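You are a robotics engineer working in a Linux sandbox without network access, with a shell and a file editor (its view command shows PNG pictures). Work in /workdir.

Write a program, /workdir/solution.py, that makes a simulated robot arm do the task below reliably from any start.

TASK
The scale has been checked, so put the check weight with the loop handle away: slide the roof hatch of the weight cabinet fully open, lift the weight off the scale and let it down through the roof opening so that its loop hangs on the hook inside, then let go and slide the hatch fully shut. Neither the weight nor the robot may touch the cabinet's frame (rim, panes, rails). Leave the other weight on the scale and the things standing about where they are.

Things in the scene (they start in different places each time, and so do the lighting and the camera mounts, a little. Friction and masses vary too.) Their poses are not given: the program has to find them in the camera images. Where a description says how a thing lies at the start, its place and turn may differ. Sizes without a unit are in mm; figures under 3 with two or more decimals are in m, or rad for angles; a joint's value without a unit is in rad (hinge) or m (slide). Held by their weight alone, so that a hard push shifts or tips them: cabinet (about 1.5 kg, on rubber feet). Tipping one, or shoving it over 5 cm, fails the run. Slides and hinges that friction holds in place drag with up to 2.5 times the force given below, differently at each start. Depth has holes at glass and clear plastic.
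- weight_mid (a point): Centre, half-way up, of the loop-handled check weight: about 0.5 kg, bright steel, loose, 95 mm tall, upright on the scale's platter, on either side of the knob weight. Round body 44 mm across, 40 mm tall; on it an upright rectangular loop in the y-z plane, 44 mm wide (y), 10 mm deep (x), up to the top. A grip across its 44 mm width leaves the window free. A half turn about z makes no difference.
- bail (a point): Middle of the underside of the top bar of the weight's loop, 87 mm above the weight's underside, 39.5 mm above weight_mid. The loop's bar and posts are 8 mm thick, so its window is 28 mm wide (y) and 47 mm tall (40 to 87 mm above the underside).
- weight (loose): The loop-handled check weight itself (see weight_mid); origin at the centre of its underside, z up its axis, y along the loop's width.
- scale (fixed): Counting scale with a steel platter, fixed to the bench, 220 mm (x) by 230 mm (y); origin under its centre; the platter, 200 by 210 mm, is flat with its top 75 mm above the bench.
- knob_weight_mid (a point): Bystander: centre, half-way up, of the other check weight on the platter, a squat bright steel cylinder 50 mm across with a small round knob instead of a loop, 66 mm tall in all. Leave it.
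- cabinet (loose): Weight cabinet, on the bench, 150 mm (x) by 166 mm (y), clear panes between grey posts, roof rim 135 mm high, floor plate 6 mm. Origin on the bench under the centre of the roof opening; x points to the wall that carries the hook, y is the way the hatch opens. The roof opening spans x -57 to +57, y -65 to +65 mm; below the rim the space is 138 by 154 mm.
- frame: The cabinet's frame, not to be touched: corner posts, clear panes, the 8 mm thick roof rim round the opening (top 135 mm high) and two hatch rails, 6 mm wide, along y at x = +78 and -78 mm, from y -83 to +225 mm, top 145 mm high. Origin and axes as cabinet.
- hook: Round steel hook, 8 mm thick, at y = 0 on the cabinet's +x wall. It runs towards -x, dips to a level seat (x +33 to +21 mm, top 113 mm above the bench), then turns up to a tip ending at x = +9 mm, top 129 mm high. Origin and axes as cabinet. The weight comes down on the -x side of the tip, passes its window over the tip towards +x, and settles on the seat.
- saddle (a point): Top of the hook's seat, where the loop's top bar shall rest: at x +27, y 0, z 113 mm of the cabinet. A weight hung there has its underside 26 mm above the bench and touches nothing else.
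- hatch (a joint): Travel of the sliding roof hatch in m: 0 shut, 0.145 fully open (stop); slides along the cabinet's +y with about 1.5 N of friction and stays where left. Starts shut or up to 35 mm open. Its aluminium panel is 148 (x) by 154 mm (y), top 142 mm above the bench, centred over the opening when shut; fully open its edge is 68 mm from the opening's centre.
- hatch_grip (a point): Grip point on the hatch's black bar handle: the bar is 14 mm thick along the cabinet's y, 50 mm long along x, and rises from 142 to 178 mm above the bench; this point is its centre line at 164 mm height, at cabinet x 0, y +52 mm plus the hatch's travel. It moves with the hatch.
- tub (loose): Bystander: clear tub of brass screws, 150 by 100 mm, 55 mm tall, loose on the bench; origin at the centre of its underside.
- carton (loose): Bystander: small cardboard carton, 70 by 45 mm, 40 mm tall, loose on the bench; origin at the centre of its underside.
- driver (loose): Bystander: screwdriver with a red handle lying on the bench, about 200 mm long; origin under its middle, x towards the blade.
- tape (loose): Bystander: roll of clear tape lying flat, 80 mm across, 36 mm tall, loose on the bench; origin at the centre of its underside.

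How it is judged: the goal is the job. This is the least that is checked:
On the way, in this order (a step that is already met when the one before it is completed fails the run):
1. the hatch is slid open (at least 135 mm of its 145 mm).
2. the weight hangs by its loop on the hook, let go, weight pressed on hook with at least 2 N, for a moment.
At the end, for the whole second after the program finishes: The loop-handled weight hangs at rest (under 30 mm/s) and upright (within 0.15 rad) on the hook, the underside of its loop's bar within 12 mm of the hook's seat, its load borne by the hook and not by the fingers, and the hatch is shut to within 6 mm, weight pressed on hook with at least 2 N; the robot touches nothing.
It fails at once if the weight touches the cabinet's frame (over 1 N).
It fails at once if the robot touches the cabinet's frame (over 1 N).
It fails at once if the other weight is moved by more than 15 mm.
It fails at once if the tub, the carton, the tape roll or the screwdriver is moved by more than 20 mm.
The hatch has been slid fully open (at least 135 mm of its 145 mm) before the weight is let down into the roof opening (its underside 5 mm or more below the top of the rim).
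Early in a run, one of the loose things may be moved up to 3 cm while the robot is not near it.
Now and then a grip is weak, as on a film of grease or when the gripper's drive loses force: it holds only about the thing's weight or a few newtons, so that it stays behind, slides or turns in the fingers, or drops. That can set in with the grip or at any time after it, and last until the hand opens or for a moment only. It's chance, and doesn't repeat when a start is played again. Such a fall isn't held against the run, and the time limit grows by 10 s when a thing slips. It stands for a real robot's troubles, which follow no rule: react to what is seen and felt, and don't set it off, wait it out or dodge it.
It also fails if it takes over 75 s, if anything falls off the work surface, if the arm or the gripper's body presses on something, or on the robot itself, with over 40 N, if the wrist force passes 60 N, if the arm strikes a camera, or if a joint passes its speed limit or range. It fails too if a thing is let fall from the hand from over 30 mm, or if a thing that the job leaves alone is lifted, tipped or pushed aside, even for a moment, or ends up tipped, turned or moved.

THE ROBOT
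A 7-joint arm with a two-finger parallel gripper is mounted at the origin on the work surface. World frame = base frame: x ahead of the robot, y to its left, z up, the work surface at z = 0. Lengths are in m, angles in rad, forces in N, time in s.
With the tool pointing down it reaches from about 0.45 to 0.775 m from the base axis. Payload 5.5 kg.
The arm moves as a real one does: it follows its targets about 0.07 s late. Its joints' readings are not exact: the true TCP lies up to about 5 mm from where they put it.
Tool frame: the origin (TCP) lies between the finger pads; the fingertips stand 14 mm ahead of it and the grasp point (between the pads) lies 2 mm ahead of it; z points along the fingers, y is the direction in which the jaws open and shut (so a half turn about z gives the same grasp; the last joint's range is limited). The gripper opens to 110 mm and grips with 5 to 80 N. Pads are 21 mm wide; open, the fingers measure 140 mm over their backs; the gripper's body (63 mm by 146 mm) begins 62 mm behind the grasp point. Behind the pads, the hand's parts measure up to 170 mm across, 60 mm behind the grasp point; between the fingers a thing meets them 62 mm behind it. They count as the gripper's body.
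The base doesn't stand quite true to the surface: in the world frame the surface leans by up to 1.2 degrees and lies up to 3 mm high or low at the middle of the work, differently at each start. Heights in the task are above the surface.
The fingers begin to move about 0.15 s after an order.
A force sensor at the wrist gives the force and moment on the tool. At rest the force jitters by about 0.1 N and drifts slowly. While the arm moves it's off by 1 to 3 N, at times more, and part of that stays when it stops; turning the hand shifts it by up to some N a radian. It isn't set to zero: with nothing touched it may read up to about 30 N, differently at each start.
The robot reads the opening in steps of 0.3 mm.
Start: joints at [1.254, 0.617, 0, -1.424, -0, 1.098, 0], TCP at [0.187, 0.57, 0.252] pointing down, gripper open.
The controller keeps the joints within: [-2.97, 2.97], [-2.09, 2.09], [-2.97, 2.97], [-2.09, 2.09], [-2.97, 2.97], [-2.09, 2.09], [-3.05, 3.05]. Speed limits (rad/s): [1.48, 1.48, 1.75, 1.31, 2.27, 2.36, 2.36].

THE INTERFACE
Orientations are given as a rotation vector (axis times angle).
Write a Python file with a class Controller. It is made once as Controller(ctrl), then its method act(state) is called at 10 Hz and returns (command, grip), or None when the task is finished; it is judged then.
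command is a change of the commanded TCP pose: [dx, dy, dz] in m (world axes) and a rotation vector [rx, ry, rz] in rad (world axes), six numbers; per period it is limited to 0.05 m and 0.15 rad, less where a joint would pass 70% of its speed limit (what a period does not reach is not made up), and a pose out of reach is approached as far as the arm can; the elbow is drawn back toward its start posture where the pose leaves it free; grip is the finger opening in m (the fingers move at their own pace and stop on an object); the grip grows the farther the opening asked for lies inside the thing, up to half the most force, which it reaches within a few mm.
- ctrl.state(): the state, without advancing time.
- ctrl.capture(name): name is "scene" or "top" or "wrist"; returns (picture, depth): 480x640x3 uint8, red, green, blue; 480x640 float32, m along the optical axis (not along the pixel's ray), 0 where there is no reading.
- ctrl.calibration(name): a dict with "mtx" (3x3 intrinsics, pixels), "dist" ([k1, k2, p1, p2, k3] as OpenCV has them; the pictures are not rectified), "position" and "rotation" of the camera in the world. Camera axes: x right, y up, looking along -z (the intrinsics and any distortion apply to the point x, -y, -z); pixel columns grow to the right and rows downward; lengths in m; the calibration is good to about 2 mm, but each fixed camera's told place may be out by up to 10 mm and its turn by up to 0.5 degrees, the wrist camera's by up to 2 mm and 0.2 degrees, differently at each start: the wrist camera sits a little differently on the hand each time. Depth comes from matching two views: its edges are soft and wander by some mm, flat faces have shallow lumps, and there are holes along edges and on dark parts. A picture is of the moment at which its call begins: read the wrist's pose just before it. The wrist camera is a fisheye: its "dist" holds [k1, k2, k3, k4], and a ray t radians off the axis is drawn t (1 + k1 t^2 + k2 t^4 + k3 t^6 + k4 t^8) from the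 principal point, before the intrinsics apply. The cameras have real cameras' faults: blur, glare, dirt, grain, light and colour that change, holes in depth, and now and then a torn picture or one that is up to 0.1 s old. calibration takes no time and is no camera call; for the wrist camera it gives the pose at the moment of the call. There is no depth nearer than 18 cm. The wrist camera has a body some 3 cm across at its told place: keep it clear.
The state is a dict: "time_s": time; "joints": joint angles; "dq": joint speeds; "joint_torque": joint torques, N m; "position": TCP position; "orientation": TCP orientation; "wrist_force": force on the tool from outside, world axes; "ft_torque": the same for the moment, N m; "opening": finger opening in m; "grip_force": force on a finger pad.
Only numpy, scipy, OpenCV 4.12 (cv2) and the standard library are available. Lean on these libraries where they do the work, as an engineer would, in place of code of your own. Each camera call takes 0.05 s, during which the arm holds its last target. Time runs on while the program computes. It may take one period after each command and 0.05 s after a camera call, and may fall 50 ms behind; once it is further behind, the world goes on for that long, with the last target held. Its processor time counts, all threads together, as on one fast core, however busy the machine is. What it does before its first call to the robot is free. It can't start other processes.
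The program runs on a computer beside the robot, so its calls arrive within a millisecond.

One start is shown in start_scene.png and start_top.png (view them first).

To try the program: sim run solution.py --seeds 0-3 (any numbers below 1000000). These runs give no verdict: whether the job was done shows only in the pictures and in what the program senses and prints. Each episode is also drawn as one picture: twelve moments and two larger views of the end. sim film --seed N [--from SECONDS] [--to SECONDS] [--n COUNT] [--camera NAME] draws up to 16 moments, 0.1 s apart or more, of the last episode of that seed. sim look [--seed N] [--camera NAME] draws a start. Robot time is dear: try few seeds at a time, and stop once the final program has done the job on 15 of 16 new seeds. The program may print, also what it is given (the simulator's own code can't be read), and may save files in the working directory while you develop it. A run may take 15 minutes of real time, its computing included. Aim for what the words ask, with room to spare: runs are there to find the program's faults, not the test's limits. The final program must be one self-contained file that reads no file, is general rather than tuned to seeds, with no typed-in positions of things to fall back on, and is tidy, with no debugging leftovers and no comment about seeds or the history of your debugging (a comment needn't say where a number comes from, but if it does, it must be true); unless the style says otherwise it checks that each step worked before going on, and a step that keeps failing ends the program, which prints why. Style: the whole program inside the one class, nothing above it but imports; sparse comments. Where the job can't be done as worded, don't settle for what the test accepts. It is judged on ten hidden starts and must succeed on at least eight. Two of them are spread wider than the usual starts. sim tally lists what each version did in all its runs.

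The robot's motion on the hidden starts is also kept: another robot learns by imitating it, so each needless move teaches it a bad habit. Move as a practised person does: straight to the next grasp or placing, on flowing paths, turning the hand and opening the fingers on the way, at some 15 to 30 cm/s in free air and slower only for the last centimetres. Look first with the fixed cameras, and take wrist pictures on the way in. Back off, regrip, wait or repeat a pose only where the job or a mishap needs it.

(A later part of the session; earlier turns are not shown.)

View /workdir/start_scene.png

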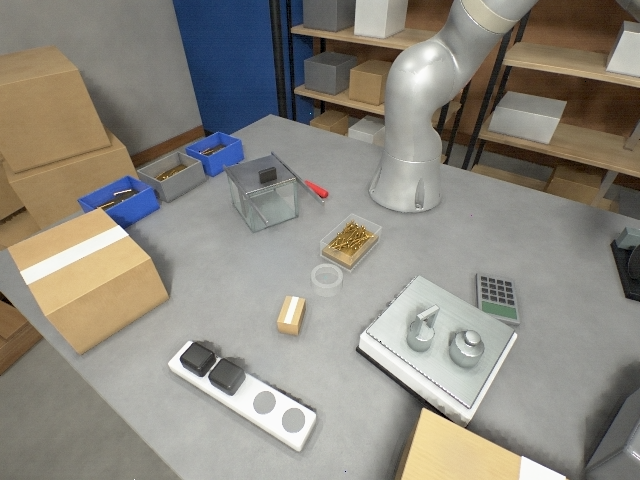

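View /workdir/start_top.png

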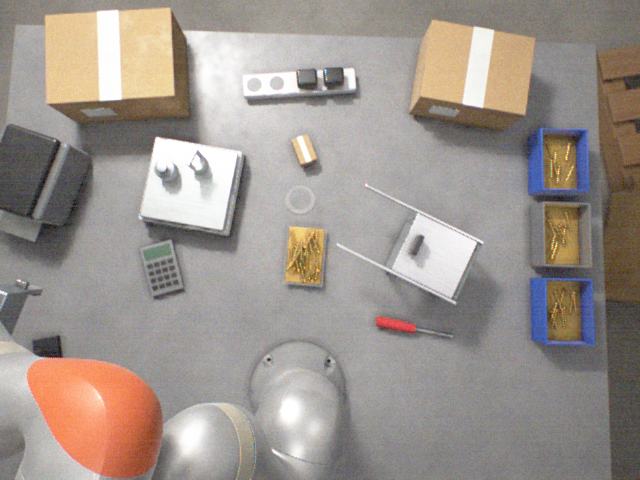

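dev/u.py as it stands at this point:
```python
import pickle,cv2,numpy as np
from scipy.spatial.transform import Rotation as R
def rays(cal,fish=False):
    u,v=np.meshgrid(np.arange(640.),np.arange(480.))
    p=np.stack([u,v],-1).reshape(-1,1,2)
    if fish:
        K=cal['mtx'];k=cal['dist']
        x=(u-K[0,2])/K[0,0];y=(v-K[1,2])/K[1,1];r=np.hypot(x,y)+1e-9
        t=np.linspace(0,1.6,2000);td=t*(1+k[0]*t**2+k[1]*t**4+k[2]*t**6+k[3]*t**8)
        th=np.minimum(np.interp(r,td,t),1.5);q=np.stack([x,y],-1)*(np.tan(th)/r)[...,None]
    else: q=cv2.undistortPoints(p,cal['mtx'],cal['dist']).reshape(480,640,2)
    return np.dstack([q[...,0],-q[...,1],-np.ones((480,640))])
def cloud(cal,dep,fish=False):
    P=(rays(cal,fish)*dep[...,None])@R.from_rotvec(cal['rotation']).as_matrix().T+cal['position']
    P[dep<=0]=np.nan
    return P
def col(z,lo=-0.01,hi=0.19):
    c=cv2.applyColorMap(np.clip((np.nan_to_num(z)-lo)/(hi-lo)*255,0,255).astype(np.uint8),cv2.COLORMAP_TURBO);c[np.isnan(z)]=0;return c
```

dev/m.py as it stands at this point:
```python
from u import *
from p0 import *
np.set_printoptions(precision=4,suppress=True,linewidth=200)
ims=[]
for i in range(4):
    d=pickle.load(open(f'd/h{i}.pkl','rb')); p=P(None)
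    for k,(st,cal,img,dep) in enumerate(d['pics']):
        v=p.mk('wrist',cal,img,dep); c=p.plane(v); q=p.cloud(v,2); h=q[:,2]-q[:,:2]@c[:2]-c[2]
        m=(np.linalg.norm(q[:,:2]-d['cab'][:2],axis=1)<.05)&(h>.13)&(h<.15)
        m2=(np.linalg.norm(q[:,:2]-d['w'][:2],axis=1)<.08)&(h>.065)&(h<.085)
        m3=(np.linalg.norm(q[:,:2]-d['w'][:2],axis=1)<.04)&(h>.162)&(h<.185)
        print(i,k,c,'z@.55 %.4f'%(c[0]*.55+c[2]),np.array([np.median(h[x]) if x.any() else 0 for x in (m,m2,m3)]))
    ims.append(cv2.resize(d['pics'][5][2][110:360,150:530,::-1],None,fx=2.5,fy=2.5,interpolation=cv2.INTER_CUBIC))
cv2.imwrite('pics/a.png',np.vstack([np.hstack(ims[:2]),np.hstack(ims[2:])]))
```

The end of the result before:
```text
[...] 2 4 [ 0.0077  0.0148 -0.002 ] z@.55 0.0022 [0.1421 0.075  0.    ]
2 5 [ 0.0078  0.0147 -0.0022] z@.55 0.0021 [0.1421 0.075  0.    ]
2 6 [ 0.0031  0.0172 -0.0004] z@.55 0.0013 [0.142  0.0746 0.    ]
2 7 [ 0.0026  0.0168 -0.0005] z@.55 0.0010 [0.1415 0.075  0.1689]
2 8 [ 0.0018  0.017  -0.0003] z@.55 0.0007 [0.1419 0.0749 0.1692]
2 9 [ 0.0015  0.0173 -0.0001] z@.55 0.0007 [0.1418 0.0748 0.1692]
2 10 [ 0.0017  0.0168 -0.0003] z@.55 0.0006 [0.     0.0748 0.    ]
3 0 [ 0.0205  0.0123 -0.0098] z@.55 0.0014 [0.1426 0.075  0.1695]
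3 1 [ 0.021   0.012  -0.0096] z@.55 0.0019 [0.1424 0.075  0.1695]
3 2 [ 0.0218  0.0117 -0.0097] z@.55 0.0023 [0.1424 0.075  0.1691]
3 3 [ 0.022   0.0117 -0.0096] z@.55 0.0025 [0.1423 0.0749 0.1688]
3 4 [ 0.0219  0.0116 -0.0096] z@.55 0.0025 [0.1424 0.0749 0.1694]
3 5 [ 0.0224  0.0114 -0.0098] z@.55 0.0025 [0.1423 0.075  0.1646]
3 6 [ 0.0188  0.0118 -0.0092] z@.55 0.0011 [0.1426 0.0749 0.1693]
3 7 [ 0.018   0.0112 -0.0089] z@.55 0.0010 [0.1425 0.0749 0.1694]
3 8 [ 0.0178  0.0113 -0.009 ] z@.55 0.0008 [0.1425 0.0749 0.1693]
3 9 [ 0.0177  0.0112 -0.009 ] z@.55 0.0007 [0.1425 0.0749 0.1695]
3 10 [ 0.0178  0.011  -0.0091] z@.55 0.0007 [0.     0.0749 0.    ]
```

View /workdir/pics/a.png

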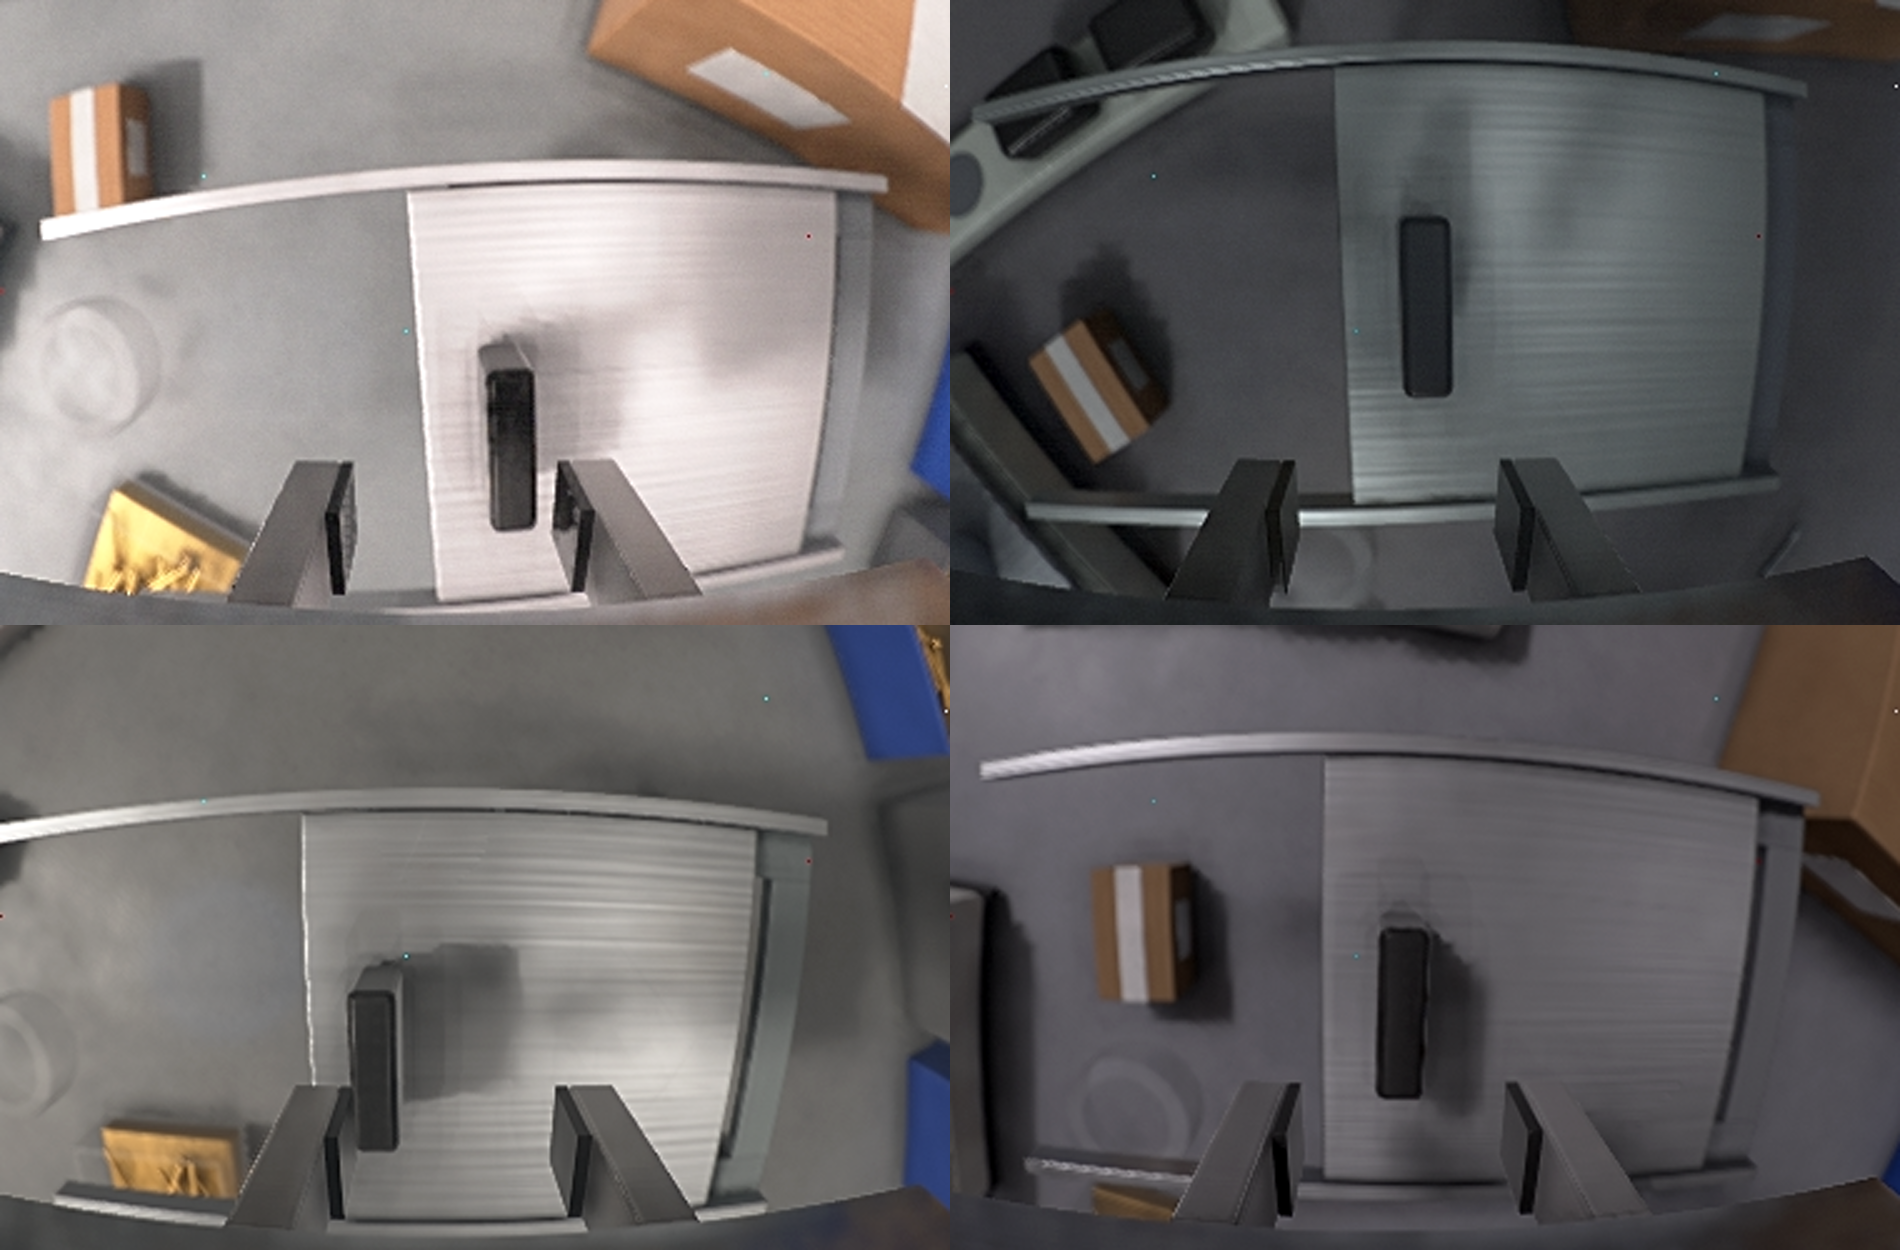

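```bash
cd /workdir; cat > dev/percep.py <<'E'
    # ---------------------------------------------------------------- cameras

    def view(self, name):
        state, cal = self.ctrl.state(), self.ctrl.calibration(name)
        return self.levelled(name, state, cal, *self.ctrl.capture(name))

    def levelled(self, name, state, cal, picture, depth):
        """A picture with its camera posed in the frame of the bench that it shows."""
        v = SimpleNamespace(name=name, K=cal["mtx"], k=cal["dist"], depth=depth, t=cal["position"],
                            R=Rot.from_rotvec(cal["rotation"]).as_matrix() * [1, -1, -1],
                            widest=1.4 if name == "wrist" else 0.92, opening=state["opening"],
                            blur=0.5 * self.step)
        if name not in self.rays:
            x, y = np.meshgrid((np.arange(640) - v.K[0, 2]) / v.K[0, 0],
                               (np.arange(480) - v.K[1, 2]) / v.K[1, 1])
            r, angle = np.hypot(x, y) + 1e-9, np.linspace(0, v.widest, 500)
            s = np.tan(np.interp(r, self.radius(v, angle), angle)) / r
            self.rays[name] = np.dstack([x * s, y * s, np.ones_like(x)]).astype(np.float32)
        p = self.cloud(v, 6)
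        p = p[(abs(np.hypot(p[:, 0], p[:, 1]) - 0.55) < 0.3) & (p[:, 0] > 0.15) & (abs(p[:, 2]) < 0.05)]
        if len(p) < 200:
            return None
        A, plane = np.c_[p[:, :2], np.ones(len(p))], np.array([0, 0, np.median(p[:, 2])])
        for tolerance in (0.02, 0.01, 0.006, 0.004, 0.004):
            near = abs(A @ plane - p[:, 2]) < tolerance
            plane = np.linalg.lstsq(A[near], p[near, 2], rcond=None)[0]
        v.tilt, v.base = Rot.from_rotvec([plane[1], -plane[0], 0]).as_matrix(), np.array([0, 0, plane[2]])
        v.R, v.t = v.tilt.T @ v.R, (v.t - v.base) @ v.tilt
        v.hand_R = v.tilt.T @ Rot.from_rotvec(state["orientation"]).as_matrix()
        v.hand_t = (state["position"] - v.base) @ v.tilt
        v.gray = np.log(cv2.cvtColor(picture, cv2.COLOR_RGB2GRAY).astype(np.float32) + 10)
        return v

    @staticmethod
    def radius(v, angle):
        if v.name == "wrist":
            return angle * np.polyval([*v.k[::-1], 1], angle ** 2)
        return np.tan(angle) * np.polyval([v.k[4], v.k[1], v.k[0], 1], np.tan(angle) ** 2)

    def project(self, v, points):
        c = (points - v.t) @ v.R
        r = np.hypot(c[..., 0], c[..., 1]) + 1e-9
        s = self.radius(v, np.minimum(np.arctan2(r, c[..., 2]), v.widest)) / r
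        return c[..., :2] * s[..., None] * np.diag(v.K)[:2] + v.K[:2, 2]

    def cloud(self, v, stride):
        d = v.depth[::stride, ::stride]
        return (self.rays[v.name][::stride, ::stride][d > 0] * d[d > 0][:, None]) @ v.R.T + v.t

    @staticmethod
    def turn(yaw, pitch=0.0):
        c, s, a, b = np.cos(yaw), np.sin(yaw), np.cos(pitch), np.sin(pitch)
        return np.array([[c * a, -s, c * b], [s * a, c, s * b], [-b, 0, a]])

    @staticmethod
    def to_world(v, spot):
        return np.r_[v.tilt @ spot[:3] + v.base, spot[3]]

    @staticmethod
    def to_bench(v, spot):
        return np.r_[(spot[:3] - v.base) @ v.tilt, spot[3]]

    # ---------------------------------------------------------------- coarse search in depth

    def find_cabinet(self, v, centre, reach, yaws, cell):
        """Match the roof and rails to a level cut through the depth picture."""
        x, y = np.meshgrid(*(np.arange(c - r - 0.21, c + r + 0.21, cell) for c, r in zip(centre, reach)))
        uv = self.project(v, np.dstack([x, y, np.full_like(x, 0.14)])).astype(np.float32)
        d = cv2.remap(v.depth, uv, None, cv2.INTER_NEAREST, borderValue=-1)
        h = cv2.remap(self.rays[v.name], uv, None, cv2.INTER_NEAREST) @ v.R[2] * d + v.t[2]
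        hole = 0.0 if v.name == "wrist" else 0.4
        cut = np.select([d < 0, d == 0, h < 0.11, abs(h - 0.155) < 0.03], [0, hole, -1, 1]).astype(np.float32)
        n = int(0.205 / cell)
        a, b = np.mgrid[-n:n + 1, -n:n + 1][::-1] * cell
        best = (-np.inf, None)
        for yaw in yaws:
            c, s = np.cos(yaw), np.sin(yaw)
            u, w = abs(c * a + s * b), c * b - s * a + 0.06
            roof = (u < 0.081) & (abs(w) < 0.083)
            rail = (abs(u - 0.078) < 0.006) & (w > 0.083) & (w < 0.225)
            free = (u < 0.115) & (w > -0.12) & (w < 0.24) & (
                (u > 0.089) | (w < -0.088) | (w > 0.23) | ((w > 0.125) & (u < 0.066)))
            shape = (0.5 * roof + 3.0 * rail - free).astype(np.float32)
            _, score, _, (i, j) = cv2.minMaxLoc(cv2.matchTemplate(cut, shape / abs(shape).sum(), cv2.TM_CCORR))
            if score > best[0]:
                best = score, np.array([x[0, i + n] + 0.06 * s, y[j + n, 0] - 0.06 * c, 0, yaw])
        return best

    def find_weight(self, v):
        """The small, high thing that stands on a surface at the platter's height."""
        p = self.cloud(v, 1)
        p = p[(abs(np.hypot(p[:, 0], p[:, 1]) - 0.6) < 0.3) & (p[:, 0] > 0)]
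        cell, corner = 0.004, np.array([0, -0.9])
        ij = ((p[:, :2] - corner) / cell).astype(int)

        def cover(low, high, size):
            grid = np.zeros((226, 451), np.float32)
            grid[tuple(ij[(p[:, 2] > low) & (p[:, 2] < high)].T)] = 1
            return cv2.blur(grid, (size, size))

        score = (cover(0.148, 0.185, 7) * cover(0.1, 0.13, 11) * cover(0.066, 0.084, 31)
                 * (cover(0.148, 0.185, 31) < 0.15))
        _, best, _, (j, i) = cv2.minMaxLoc(score)
        spot = self.find_bar(p, np.r_[corner + cell * np.array([i, j]), self.PLATTER, 0], 0.035, 0.025)
        return (0, None) if spot is None else (best, spot)

    @staticmethod
    def find_bar(p, guess, reach, band):
        """Place and turn of an upright weight from the points on top of its loop."""
        p = p[(p[:, 2] > guess[2] + 0.095 - band) & (p[:, 2] < guess[2] + 0.11)]
        centre = guess[:2]
        for radius in (reach, 0.035, 0.03):
            q = p[np.linalg.norm(p[:, :2] - centre, axis=1) < radius, :2]
            if len(q) < 10:
                return None
            centre = np.median(q, axis=0)
        across = np.linalg.eigh(np.cov(q.T))[1][:, 0]
        yaw = guess[3] + (np.arctan2(across[1], across[0]) - guess[3] + np.pi / 2) % np.pi - np.pi / 2
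        return np.r_[q.mean(axis=0), guess[2], yaw]

    # ---------------------------------------------------------------- fine fit to edges in the picture

    @staticmethod
    def outline(box, piece):
        """The twelve edges of a box, cut into short pieces."""
        box, pieces = np.array(box), []
        for axis in range(3):
            cuts = np.linspace(*box[:, axis], int(np.ceil(np.ptp(box[:, axis]) / piece)) + 1)
            for i, j, k in np.ndindex(2, 2, len(cuts) - 1):
                ends = np.empty((2, 3))
                ends[:, axis], ends[:, axis - 1], ends[:, axis - 2] = cuts[k:k + 2], box[i, axis - 1], box[j, axis - 2]
                pieces.append(ends)
        return np.array(pieces)

    def build_models(self):
        rails = [[[x - 3, -83, 135], [x + 3, 225, 145]] for x in (-78, 78)]
        rim = [[[-75, -83, 127], [75, -65, 135]], [[-75, 65, 127], [75, 83, 135]],
               [[-75, -83, 127], [-57, 83, 135]], [[57, -83, 127], [75, 83, 135]]]
        hatch = [[[-74, -77, 136], [74, 77, 142]], [[-25, 45, 142], [25, 59, 178]]]
        loop = [[[-5, -22, 87], [5, 22, 95]], [[-5, -22, 40], [5, -14, 95]], [[-5, 14, 40], [5, 22, 95]]]
        rails, rim, hatch, loop = (np.array(b) / 1000 for b in (rails, rim, hatch, loop))
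        self.frame_boxes, self.hatch_boxes = np.r_[rails, rim], hatch
        self.weight_boxes = np.r_[loop, [[[-0.016, -0.016, 0], [0.016, 0.016, 0.04]]]]

        def top(box):
            e = self.outline(box, 0.022)
            return e[(e[:, :, 2] == box[1][2]).all(axis=1)]

        fixed = np.concatenate([top(rails[0]), top(rails[1]), top([[-0.057, -0.065, 0], [0.057, 0.065, 0.135]]),
                                top([[-0.075, -0.083, 0], [0.075, 0.083, 0.135]])])
        fixed = fixed[(abs(abs(fixed[:, :, 0]) - 0.075) > 1e-6).any(axis=1) | (fixed[:, 0, 2] > 0.14)]
        moving = np.concatenate([top(b) for b in hatch])
        self.cabinet_edges = np.r_[fixed, moving]
        self.slides = np.arange(len(self.cabinet_edges)) >= len(fixed)
        rail_end = (fixed[:, 0, 2] > 0.14) & (fixed[:, 0, 1] == fixed[:, 1, 1])
        self.cabinet_gain = np.r_[1 + 2 * rail_end, np.ones(len(moving))]

        a = np.linspace(0, 2 * np.pi, 17)
        ring = np.c_[0.022 * np.cos(a), 0.022 * np.sin(a), np.full(17, 0.04)]
        bar = self.outline(loop[0], 0.011)
        posts = np.concatenate([self.outline(b, 0.012) for b in loop[1:]])
        posts = posts[(posts[:, 0, 2] != posts[:, 1, 2]) & (posts[:, 1, 2] < 0.09)]
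        self.weight_edges = np.r_[bar[bar[:, 0, 2] == bar[:, 1, 2]], posts, np.stack([ring[:-1], ring[1:]], axis=1)]

    @staticmethod
    def hidden(points, eye, R, t, boxes):
        """Which points lie behind one of the boxes of a body with pose R, t."""
        p, ray = ((points - t) @ R)[:, None, None], ((eye - points) @ R + 1e-9)[:, None, None]
        hits = (boxes + [[2e-4], [-2e-4]] - p) / ray
        enter, leave = hits.min(axis=2).max(axis=2), hits.max(axis=2).min(axis=2)
        return ((enter < leave) & (leave > 0) & (enter < 1)).any(axis=1)

    def behind_hand(self, v, points):
        a = v.opening / 2
        boxes = np.array([[[-0.012, a, -0.06], [0.012, a + 0.017, 0.015]],
                          [[-0.012, -a - 0.017, -0.06], [0.012, -a, 0.015]],
                          [[-0.03, -0.085, -0.15], [0.03, 0.085, -0.06]]])
        return self.hidden(points, v.t, v.hand_R, v.hand_t, boxes)

    def fit_edges(self, v, model, seen, gain, start, span, groups):
        """Search start +- span for the parameters that lay the model's edges on the picture's."""
        ends = self.project(v, model(start))
        along = ends[:, 1] - ends[:, 0]
        length = np.linalg.norm(along, axis=1)
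        seen = seen & (length > 2.5) & (abs(ends - [320, 240]) < [300, 225]).all(axis=(1, 2))
        if seen.sum() < 8:
            return 0.0, start
        ends, along, gain = ends[seen], along[seen], gain[seen] / gain[seen].sum()
        normal = along[:, ::-1] * [1, -1] / length[seen, None]
        J = np.array([((self.project(v, model(start + 0.01 * e)[seen]) - ends).mean(axis=1) * normal).sum(axis=1)
                      for e in np.diag(span)]) * 100
        n = int(2 * min(abs(J).sum(axis=0).max() + 4, 70))
        uv = (ends[:, None, None, 0] + np.linspace(0.15, 0.85, 6)[:, None, None] * along[:, None, None]
              + np.arange(-n, n + 1)[:, None] / 2 * normal[:, None, None]).astype(np.float32)
        profile = cv2.remap(v.gray, uv.reshape(-1, 2 * n + 1, 2), None, cv2.INTER_LINEAR,
                            borderMode=cv2.BORDER_REPLICATE).reshape(len(ends), 6, -1).mean(axis=1)
        edge = np.sqrt(abs(gaussian_filter1d(profile, 1.2, order=1)) + 0.002)
        edge = np.tanh((edge - gaussian_filter1d(edge, 8)) / 0.08)
        best, rows = np.zeros(len(start)), np.arange(len(ends))
        for scale, softness in ((1, 2.0), (0.25, 1.0), (0.1, 0.7)):
            table = gaussian_filter1d(edge, softness)
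            for group in groups * 2:
                count = {1: 41, 2: 25, 3: 13}[len(group)] if scale == 1 else 9
                grid = np.meshgrid(*[np.linspace(-scale, scale, count)] * len(group))
                trial = np.tile(best, (grid[0].size, 1))
                trial[:, group] = np.reshape(grid, (len(group), -1)).T + (best[group] if scale < 1 else 0)
                at = np.clip(n + 2 * trial @ J, 0, 2 * n - 1e-3)
                i = at.astype(int)
                score = (table[rows, i] * (i + 1 - at) + table[rows, i + 1] * (at - i)) @ gain
                best = trial[np.argmax(score - 0.004 * (trial ** 2).sum(axis=1))]
        return score.max(), start + best * span

    def fit_cabinet(self, v, spot, travel, slack, travel_slack):
        R = self.turn(spot[3])

        def model(q):
            edges = self.cabinet_edges + self.slides[:, None, None] * np.array([0, q[4] - q[1], 0])
            return (edges @ self.turn(q[3]).T + q[:3]) @ R.T + spot[:3]

        q = np.array([0, 0, 0, 0, travel])
        for span in ([slack, slack, 0.002, 6 * slack, slack + travel_slack], [0.002, 0.002, 0.003, 0.008, 0.002]):
            mid = model(q).mean(axis=1)
            boxes = np.r_[self.frame_boxes, self.hatch_boxes + [0, q[4] - q[1], 0]]
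            hidden = self.behind_hand(v, mid) | self.hidden(mid, v.t, R @ self.turn(q[3]), spot[:3] + R @ q[:3], boxes)
            score, q = self.fit_edges(v, model, ~hidden, self.cabinet_gain, q, np.array(span), [[0, 3], [4], [1], [0, 2]])
        return score, np.r_[spot[:3] + R @ q[:3], spot[3] + q[3]], q[4] - q[1]

    def fit_weight(self, v, spot, span, groups, pitch=0.0):
        """Parameters: shift along the weight's axes, yaw, and pitch about the height of the grip."""
        R, pivot = self.turn(spot[3]), np.array([0, 0, self.GRIP_HEIGHT])

        def pose(q):
            turned = R @ self.turn(q[3], q[4])
            return turned, spot[:3] + R @ q[:3] + pivot - turned @ pivot

        def model(q):
            turned, origin = pose(q)
            return self.weight_edges @ turned.T + origin

        q = np.array([0, 0, 0, 0, pitch])
        for scale in (1, 0.3):
            mid = model(q).mean(axis=1)
            hidden = self.behind_hand(v, mid) | self.hidden(mid, v.t, *pose(q), self.weight_boxes)
            score, q = self.fit_edges(v, model, ~hidden, np.ones(len(mid)), q, scale * np.array(span), groups)
        return score, np.r_[spot[:3] + R @ q[:3], spot[3] + q[3]], q[4]
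E
cat > dev/head.py <<'E'
from types import SimpleNamespace

import cv2
import numpy as np
from scipy.interpolate import BSpline
from scipy.ndimage import gaussian_filter1d
from scipy.spatial.transform import Rotation as Rot


class Controller:
E
cat > dev/t.py <<'E'
from u import *
import time
cv2.setNumThreads(1)
np.set_printoptions(precision=4,suppress=True,linewidth=200)
exec(open('dev/head.py').read()+"    PLATTER=.075;GRIP_HEIGHT=.075\n"+open('dev/percep.py').read())
p=Controller(); p.rays={}; p.step=np.zeros(4); p.build_models()
fe=p.fit_edges
def fe2(v,model,seen,*a):
    r=fe(v,model,seen,*a); p.last=p.project(v,model(r[1])[seen]); return r
p.fit_edges=fe2
def draw(img,box,f):
    im=cv2.resize(img[:,:,::-1],None,fx=f,fy=f,interpolation=cv2.INTER_CUBIC); im=cv2.convertScaleAbs(im,alpha=140/im[f*150:f*330,f*250:f*400].mean())
    for a,b in p.last:
        a,b=a*.75+b*.25,a*.25+b*.75
        cv2.line(im,*[tuple((((x+.5)*f-.5)*16).astype(int)) for x in (a,b)],(0,0,255),1,cv2.LINE_AA,4)
    return im[box[1]*f:box[3]*f,box[0]*f:box[2]*f]
if __name__=='__main__':
  A=[];B=[]
  for i in range(4):
    d=pickle.load(open(f'd/h{i}.pkl','rb'))
    for k,(st,cal,img,dep) in enumerate(d['pics']):
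        t=time.time();v=p.levelled('wrist',st,cal,img,dep)
        if k<6:
            c=d['cab']; s0,sp=p.find_cabinet(v,c[:2]+.06*np.array([-np.sin(c[2]),np.cos(c[2])]),(.05,.05),c[2]+np.linspace(-.16,.16,9),.005);t1=time.time()
            s,sp2,tr=p.fit_cabinet(v,sp,.018,.01,.018)
            print(i,k,'%.2f'%s0,sp,'%.2f'%s,p.to_world(v,sp2),'%.4f %.4f'%(sp2[2],tr),'%.3f %.3f'%(t1-t,time.time()-t1))
            if k==5:A.append(draw(img,(110,110,530,360),2))
        else:
            sp=p.find_bar(p.cloud(v,2),np.r_[d['w'][:2],.075,d['w'][2]],.06,.012);t1=time.time()
            if sp is None: print(i,k,None); sp=p.to_bench(v,last); c=1
            s,sp2,_=p.fit_weight(v,sp,[.005,.008,.001,.12,1e-6],[[0,1,3]]); last=p.to_world(v,sp2)
            print(i,k,p.to_world(v,sp),'%.2f'%s,last,'%.3f %.3f'%(t1-t,time.time()-t1))
            if k==10:B.append(draw(img,(270,220,375,330),4))
  cv2.imwrite('pics/a.png',np.vstack([np.hstack(A[:2]),np.hstack(A[2:]),np.hstack(B)]))
E
OMP_NUM_THREADS=1 python3 dev/t.py
```

View /workdir/pics/a.png

```text
0 0 0.31 [ 0.5802 -0.2733  0.      0.2384] 0.49 [ 0.5835 -0.2816  0.0013  0.232 ] 0.0032 0.0221 0.065 0.021
0 1 0.50 [ 0.5852 -0.2833  0.      0.2384] 0.62 [ 0.5843 -0.284   0.0015  0.2334] 0.0026 0.0201 0.014 0.023
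0 2 0.61 [ 0.5828 -0.3038  0.      0.1984] 0.70 [ 0.5873 -0.302   0.0002  0.2334] 0.0012 0.0190 0.014 0.026
0 3 0.66 [ 0.5828 -0.3038  0.      0.1984] 0.83 [ 0.5876 -0.3038  0.0004  0.2315] 0.0010 0.0196 0.013 0.029
0 4 0.63 [ 0.5828 -0.3038  0.      0.1984] 0.82 [ 0.5871 -0.3042  0.0006  0.2297] 0.0011 0.0197 0.013 0.029
0 5 0.48 [ 0.5828 -0.3038  0.      0.1984] 0.83 [ 0.5863 -0.3036 -0.0002  0.2264] 0.0003 0.0185 0.013 0.028
0 6 [0.5147 0.283  0.0826 0.0422] 0.30 [0.5116 0.275  0.0824 0.045 ] 0.008 0.024
0 7 [ 0.5135  0.2567  0.0816 -0.0923] 0.19 [ 0.5239  0.2627  0.0817 -0.1507] 0.006 0.019
0 8 [ 0.5122  0.2704  0.0814 -0.0335] 0.52 [0.5108 0.2723 0.0815 0.0014] 0.007 0.022
0 9 [ 0.5122  0.2732  0.0814 -0.0198] 0.53 [ 0.5101  0.272   0.0813 -0.0205] 0.007 0.021
0 10 None
0 10 [ 0.5101  0.272   0.0813 -0.0205] 0.60 [ 0.511   0.2717  0.0813 -0.0025] 0.006 0.022
1 0 0.82 [ 0.6362 -0.1903  0.     -0.3016] 0.58 [ 0.6348 -0.1988 -0.0033 -0.3058] -0.0018 0.0156 0.020 0.035
1 1 0.82 [ 0.6362 -0.2003  0.     -0.3016] 0.65 [ 0.6364 -0.1992 -0.0032 -0.3016] -0.0022 0.0134 0.013 0.033
1 2 0.81 [ 0.6362 -0.2003  0.     -0.3016] 0.74 [ 0.6362 -0.2011 -0.0029 -0.3031] -0.0023 0.0144 0.013 0.033
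1 3 0.79 [ 0.6339 -0.1945  0.     -0.3416] 0.83 [ 0.6364 -0.2018 -0.0034 -0.3019] -0.0031 0.0143 0.013 0.032
1 4 0.76 [ 0.6362 -0.2003  0.     -0.3016] 0.81 [ 0.6367 -0.2012 -0.0026 -0.3016] -0.0021 0.0134 0.014 0.035
1 5 0.63 [ 0.6412 -0.1953  0.     -0.3016] 0.83 [ 0.6364 -0.202  -0.0027 -0.3031] -0.0020 0.0139 0.015 0.035
1 6 [ 0.5805  0.1572  0.0758 -0.7531] 0.35 [ 0.5825  0.1601  0.0758 -0.7976] 0.007 0.017
1 7 [ 0.5885  0.1659  0.0755 -0.7882] 0.68 [ 0.5868  0.1665  0.0755 -0.7789] 0.007 0.020
1 8 [ 0.5876  0.1662  0.0754 -0.7493] 0.52 [ 0.5854  0.1669  0.0754 -0.7621] 0.007 0.016
1 9 [ 0.5872  0.1658  0.0753 -0.77  ] 0.56 [ 0.5859  0.1661  0.0753 -0.8091] 0.007 0.018
1 10 None
1 10 [ 0.5859  0.1661  0.0753 -0.8091] 0.56 [ 0.5866  0.1659  0.0753 -0.7791] 0.006 0.026
2 0 0.45 [ 0.4719 -0.3225  0.     -0.3416] 0.56 [ 0.4707 -0.3323 -0.0035 -0.3375] 0.0006 0.0262 0.014 0.022
2 1 0.65 [ 0.4719 -0.3275  0.     -0.3416] 0.65 [ 0.4709 -0.3355 -0.0026 -0.3379] 0.0012 0.0263 0.014 0.025
2 2 0.65 [ 0.4719 -0.3375  0.     -0.3416] 0.75 [ 0.4708 -0.3374 -0.0045 -0.3379] -0.0010 0.0252 0.014 0.028
2 3 0.67 [ 0.4719 -0.3375  0.     -0.3416] 0.77 [ 0.4705 -0.3375 -0.0045 -0.3408] -0.0012 0.0241 0.014 0.032
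2 4 0.63 [ 0.4719 -0.3375  0.     -0.3416] 0.81 [ 0.4703 -0.3376 -0.0048 -0.3414] -0.0014 0.0239 0.015 0.032
2 5 0.56 [ 0.4719 -0.3375  0.     -0.3416] 0.86 [ 0.4701 -0.3377 -0.0049 -0.3431] -0.0014 0.0240 0.014 0.029
2 6 None
2 6 [ 0.5866  0.1659  0.0753 -0.7791] 0.15 [ 0.5908  0.1735  0.0754 -0.9777] 0.007 0.019
2 7 [ 0.4825  0.2932  0.0807 -0.2787] 0.17 [ 0.4827  0.2975  0.0808 -0.3486] 0.008 0.016
2 8 [ 0.4869  0.3061  0.0808 -0.4268] 0.40 [ 0.4855  0.3064  0.0808 -0.4943] 0.007 0.020
2 9 [ 0.4871  0.3061  0.0809 -0.4517] 0.50 [ 0.4855  0.3063  0.0809 -0.4517] 0.008 0.021
2 10 None
2 10 [ 0.4855  0.3063  0.0809 -0.4517] 0.46 [ 0.486   0.3062  0.0809 -0.4457] 0.006 0.021
3 0 0.41 [ 0.6323 -0.166   0.      0.2584] 0.46 [ 0.6318 -0.1765  0.003   0.2268] 0.0020 0.0220 0.014 0.027
3 1 0.59 [ 0.63   -0.1716  0.      0.2184] 0.52 [ 0.6343 -0.1838  0.0016  0.228 ] 0.0001 0.0259 0.017 0.027
3 2 0.66 [ 0.6373 -0.176   0.      0.2584] 0.68 [ 0.636  -0.1833  0.0005  0.2335] -0.0016 0.0230 0.013 0.031
3 3 0.70 [ 0.635  -0.1816  0.      0.2184] 0.82 [ 0.6364 -0.1833  0.0011  0.2334] -0.0012 0.0232 0.014 0.031
3 4 0.66 [ 0.6373 -0.176   0.      0.2584] 0.78 [ 0.6365 -0.1832  0.0014  0.2334] -0.0009 0.0226 0.015 0.031
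3 5 0.55 [ 0.635  -0.1816  0.      0.2184] 0.77 [ 0.6364 -0.1835  0.0011  0.2327] -0.0012 0.0222 0.013 0.029
3 6 [0.509 0.224 0.078 0.844] 0.45 [0.5071 0.225  0.078  0.8613] 0.007 0.022
3 7 [0.5073 0.2257 0.0778 0.8419] 0.41 [0.5052 0.226  0.0778 0.8951] 0.007 0.020
3 8 [0.5063 0.2261 0.0776 0.858 ] 0.61 [0.5057 0.2249 0.0776 0.905 ] 0.007 0.018
3 9 [0.5065 0.2259 0.0775 0.8394] 0.64 [0.5055 0.2251 0.0775 0.907 ] 0.007 0.019
3 10 None
3 10 [0.5055 0.2251 0.0775 0.907 ] 0.54 [0.5059 0.2242 0.0775 0.827 ] 0.006 0.021
```

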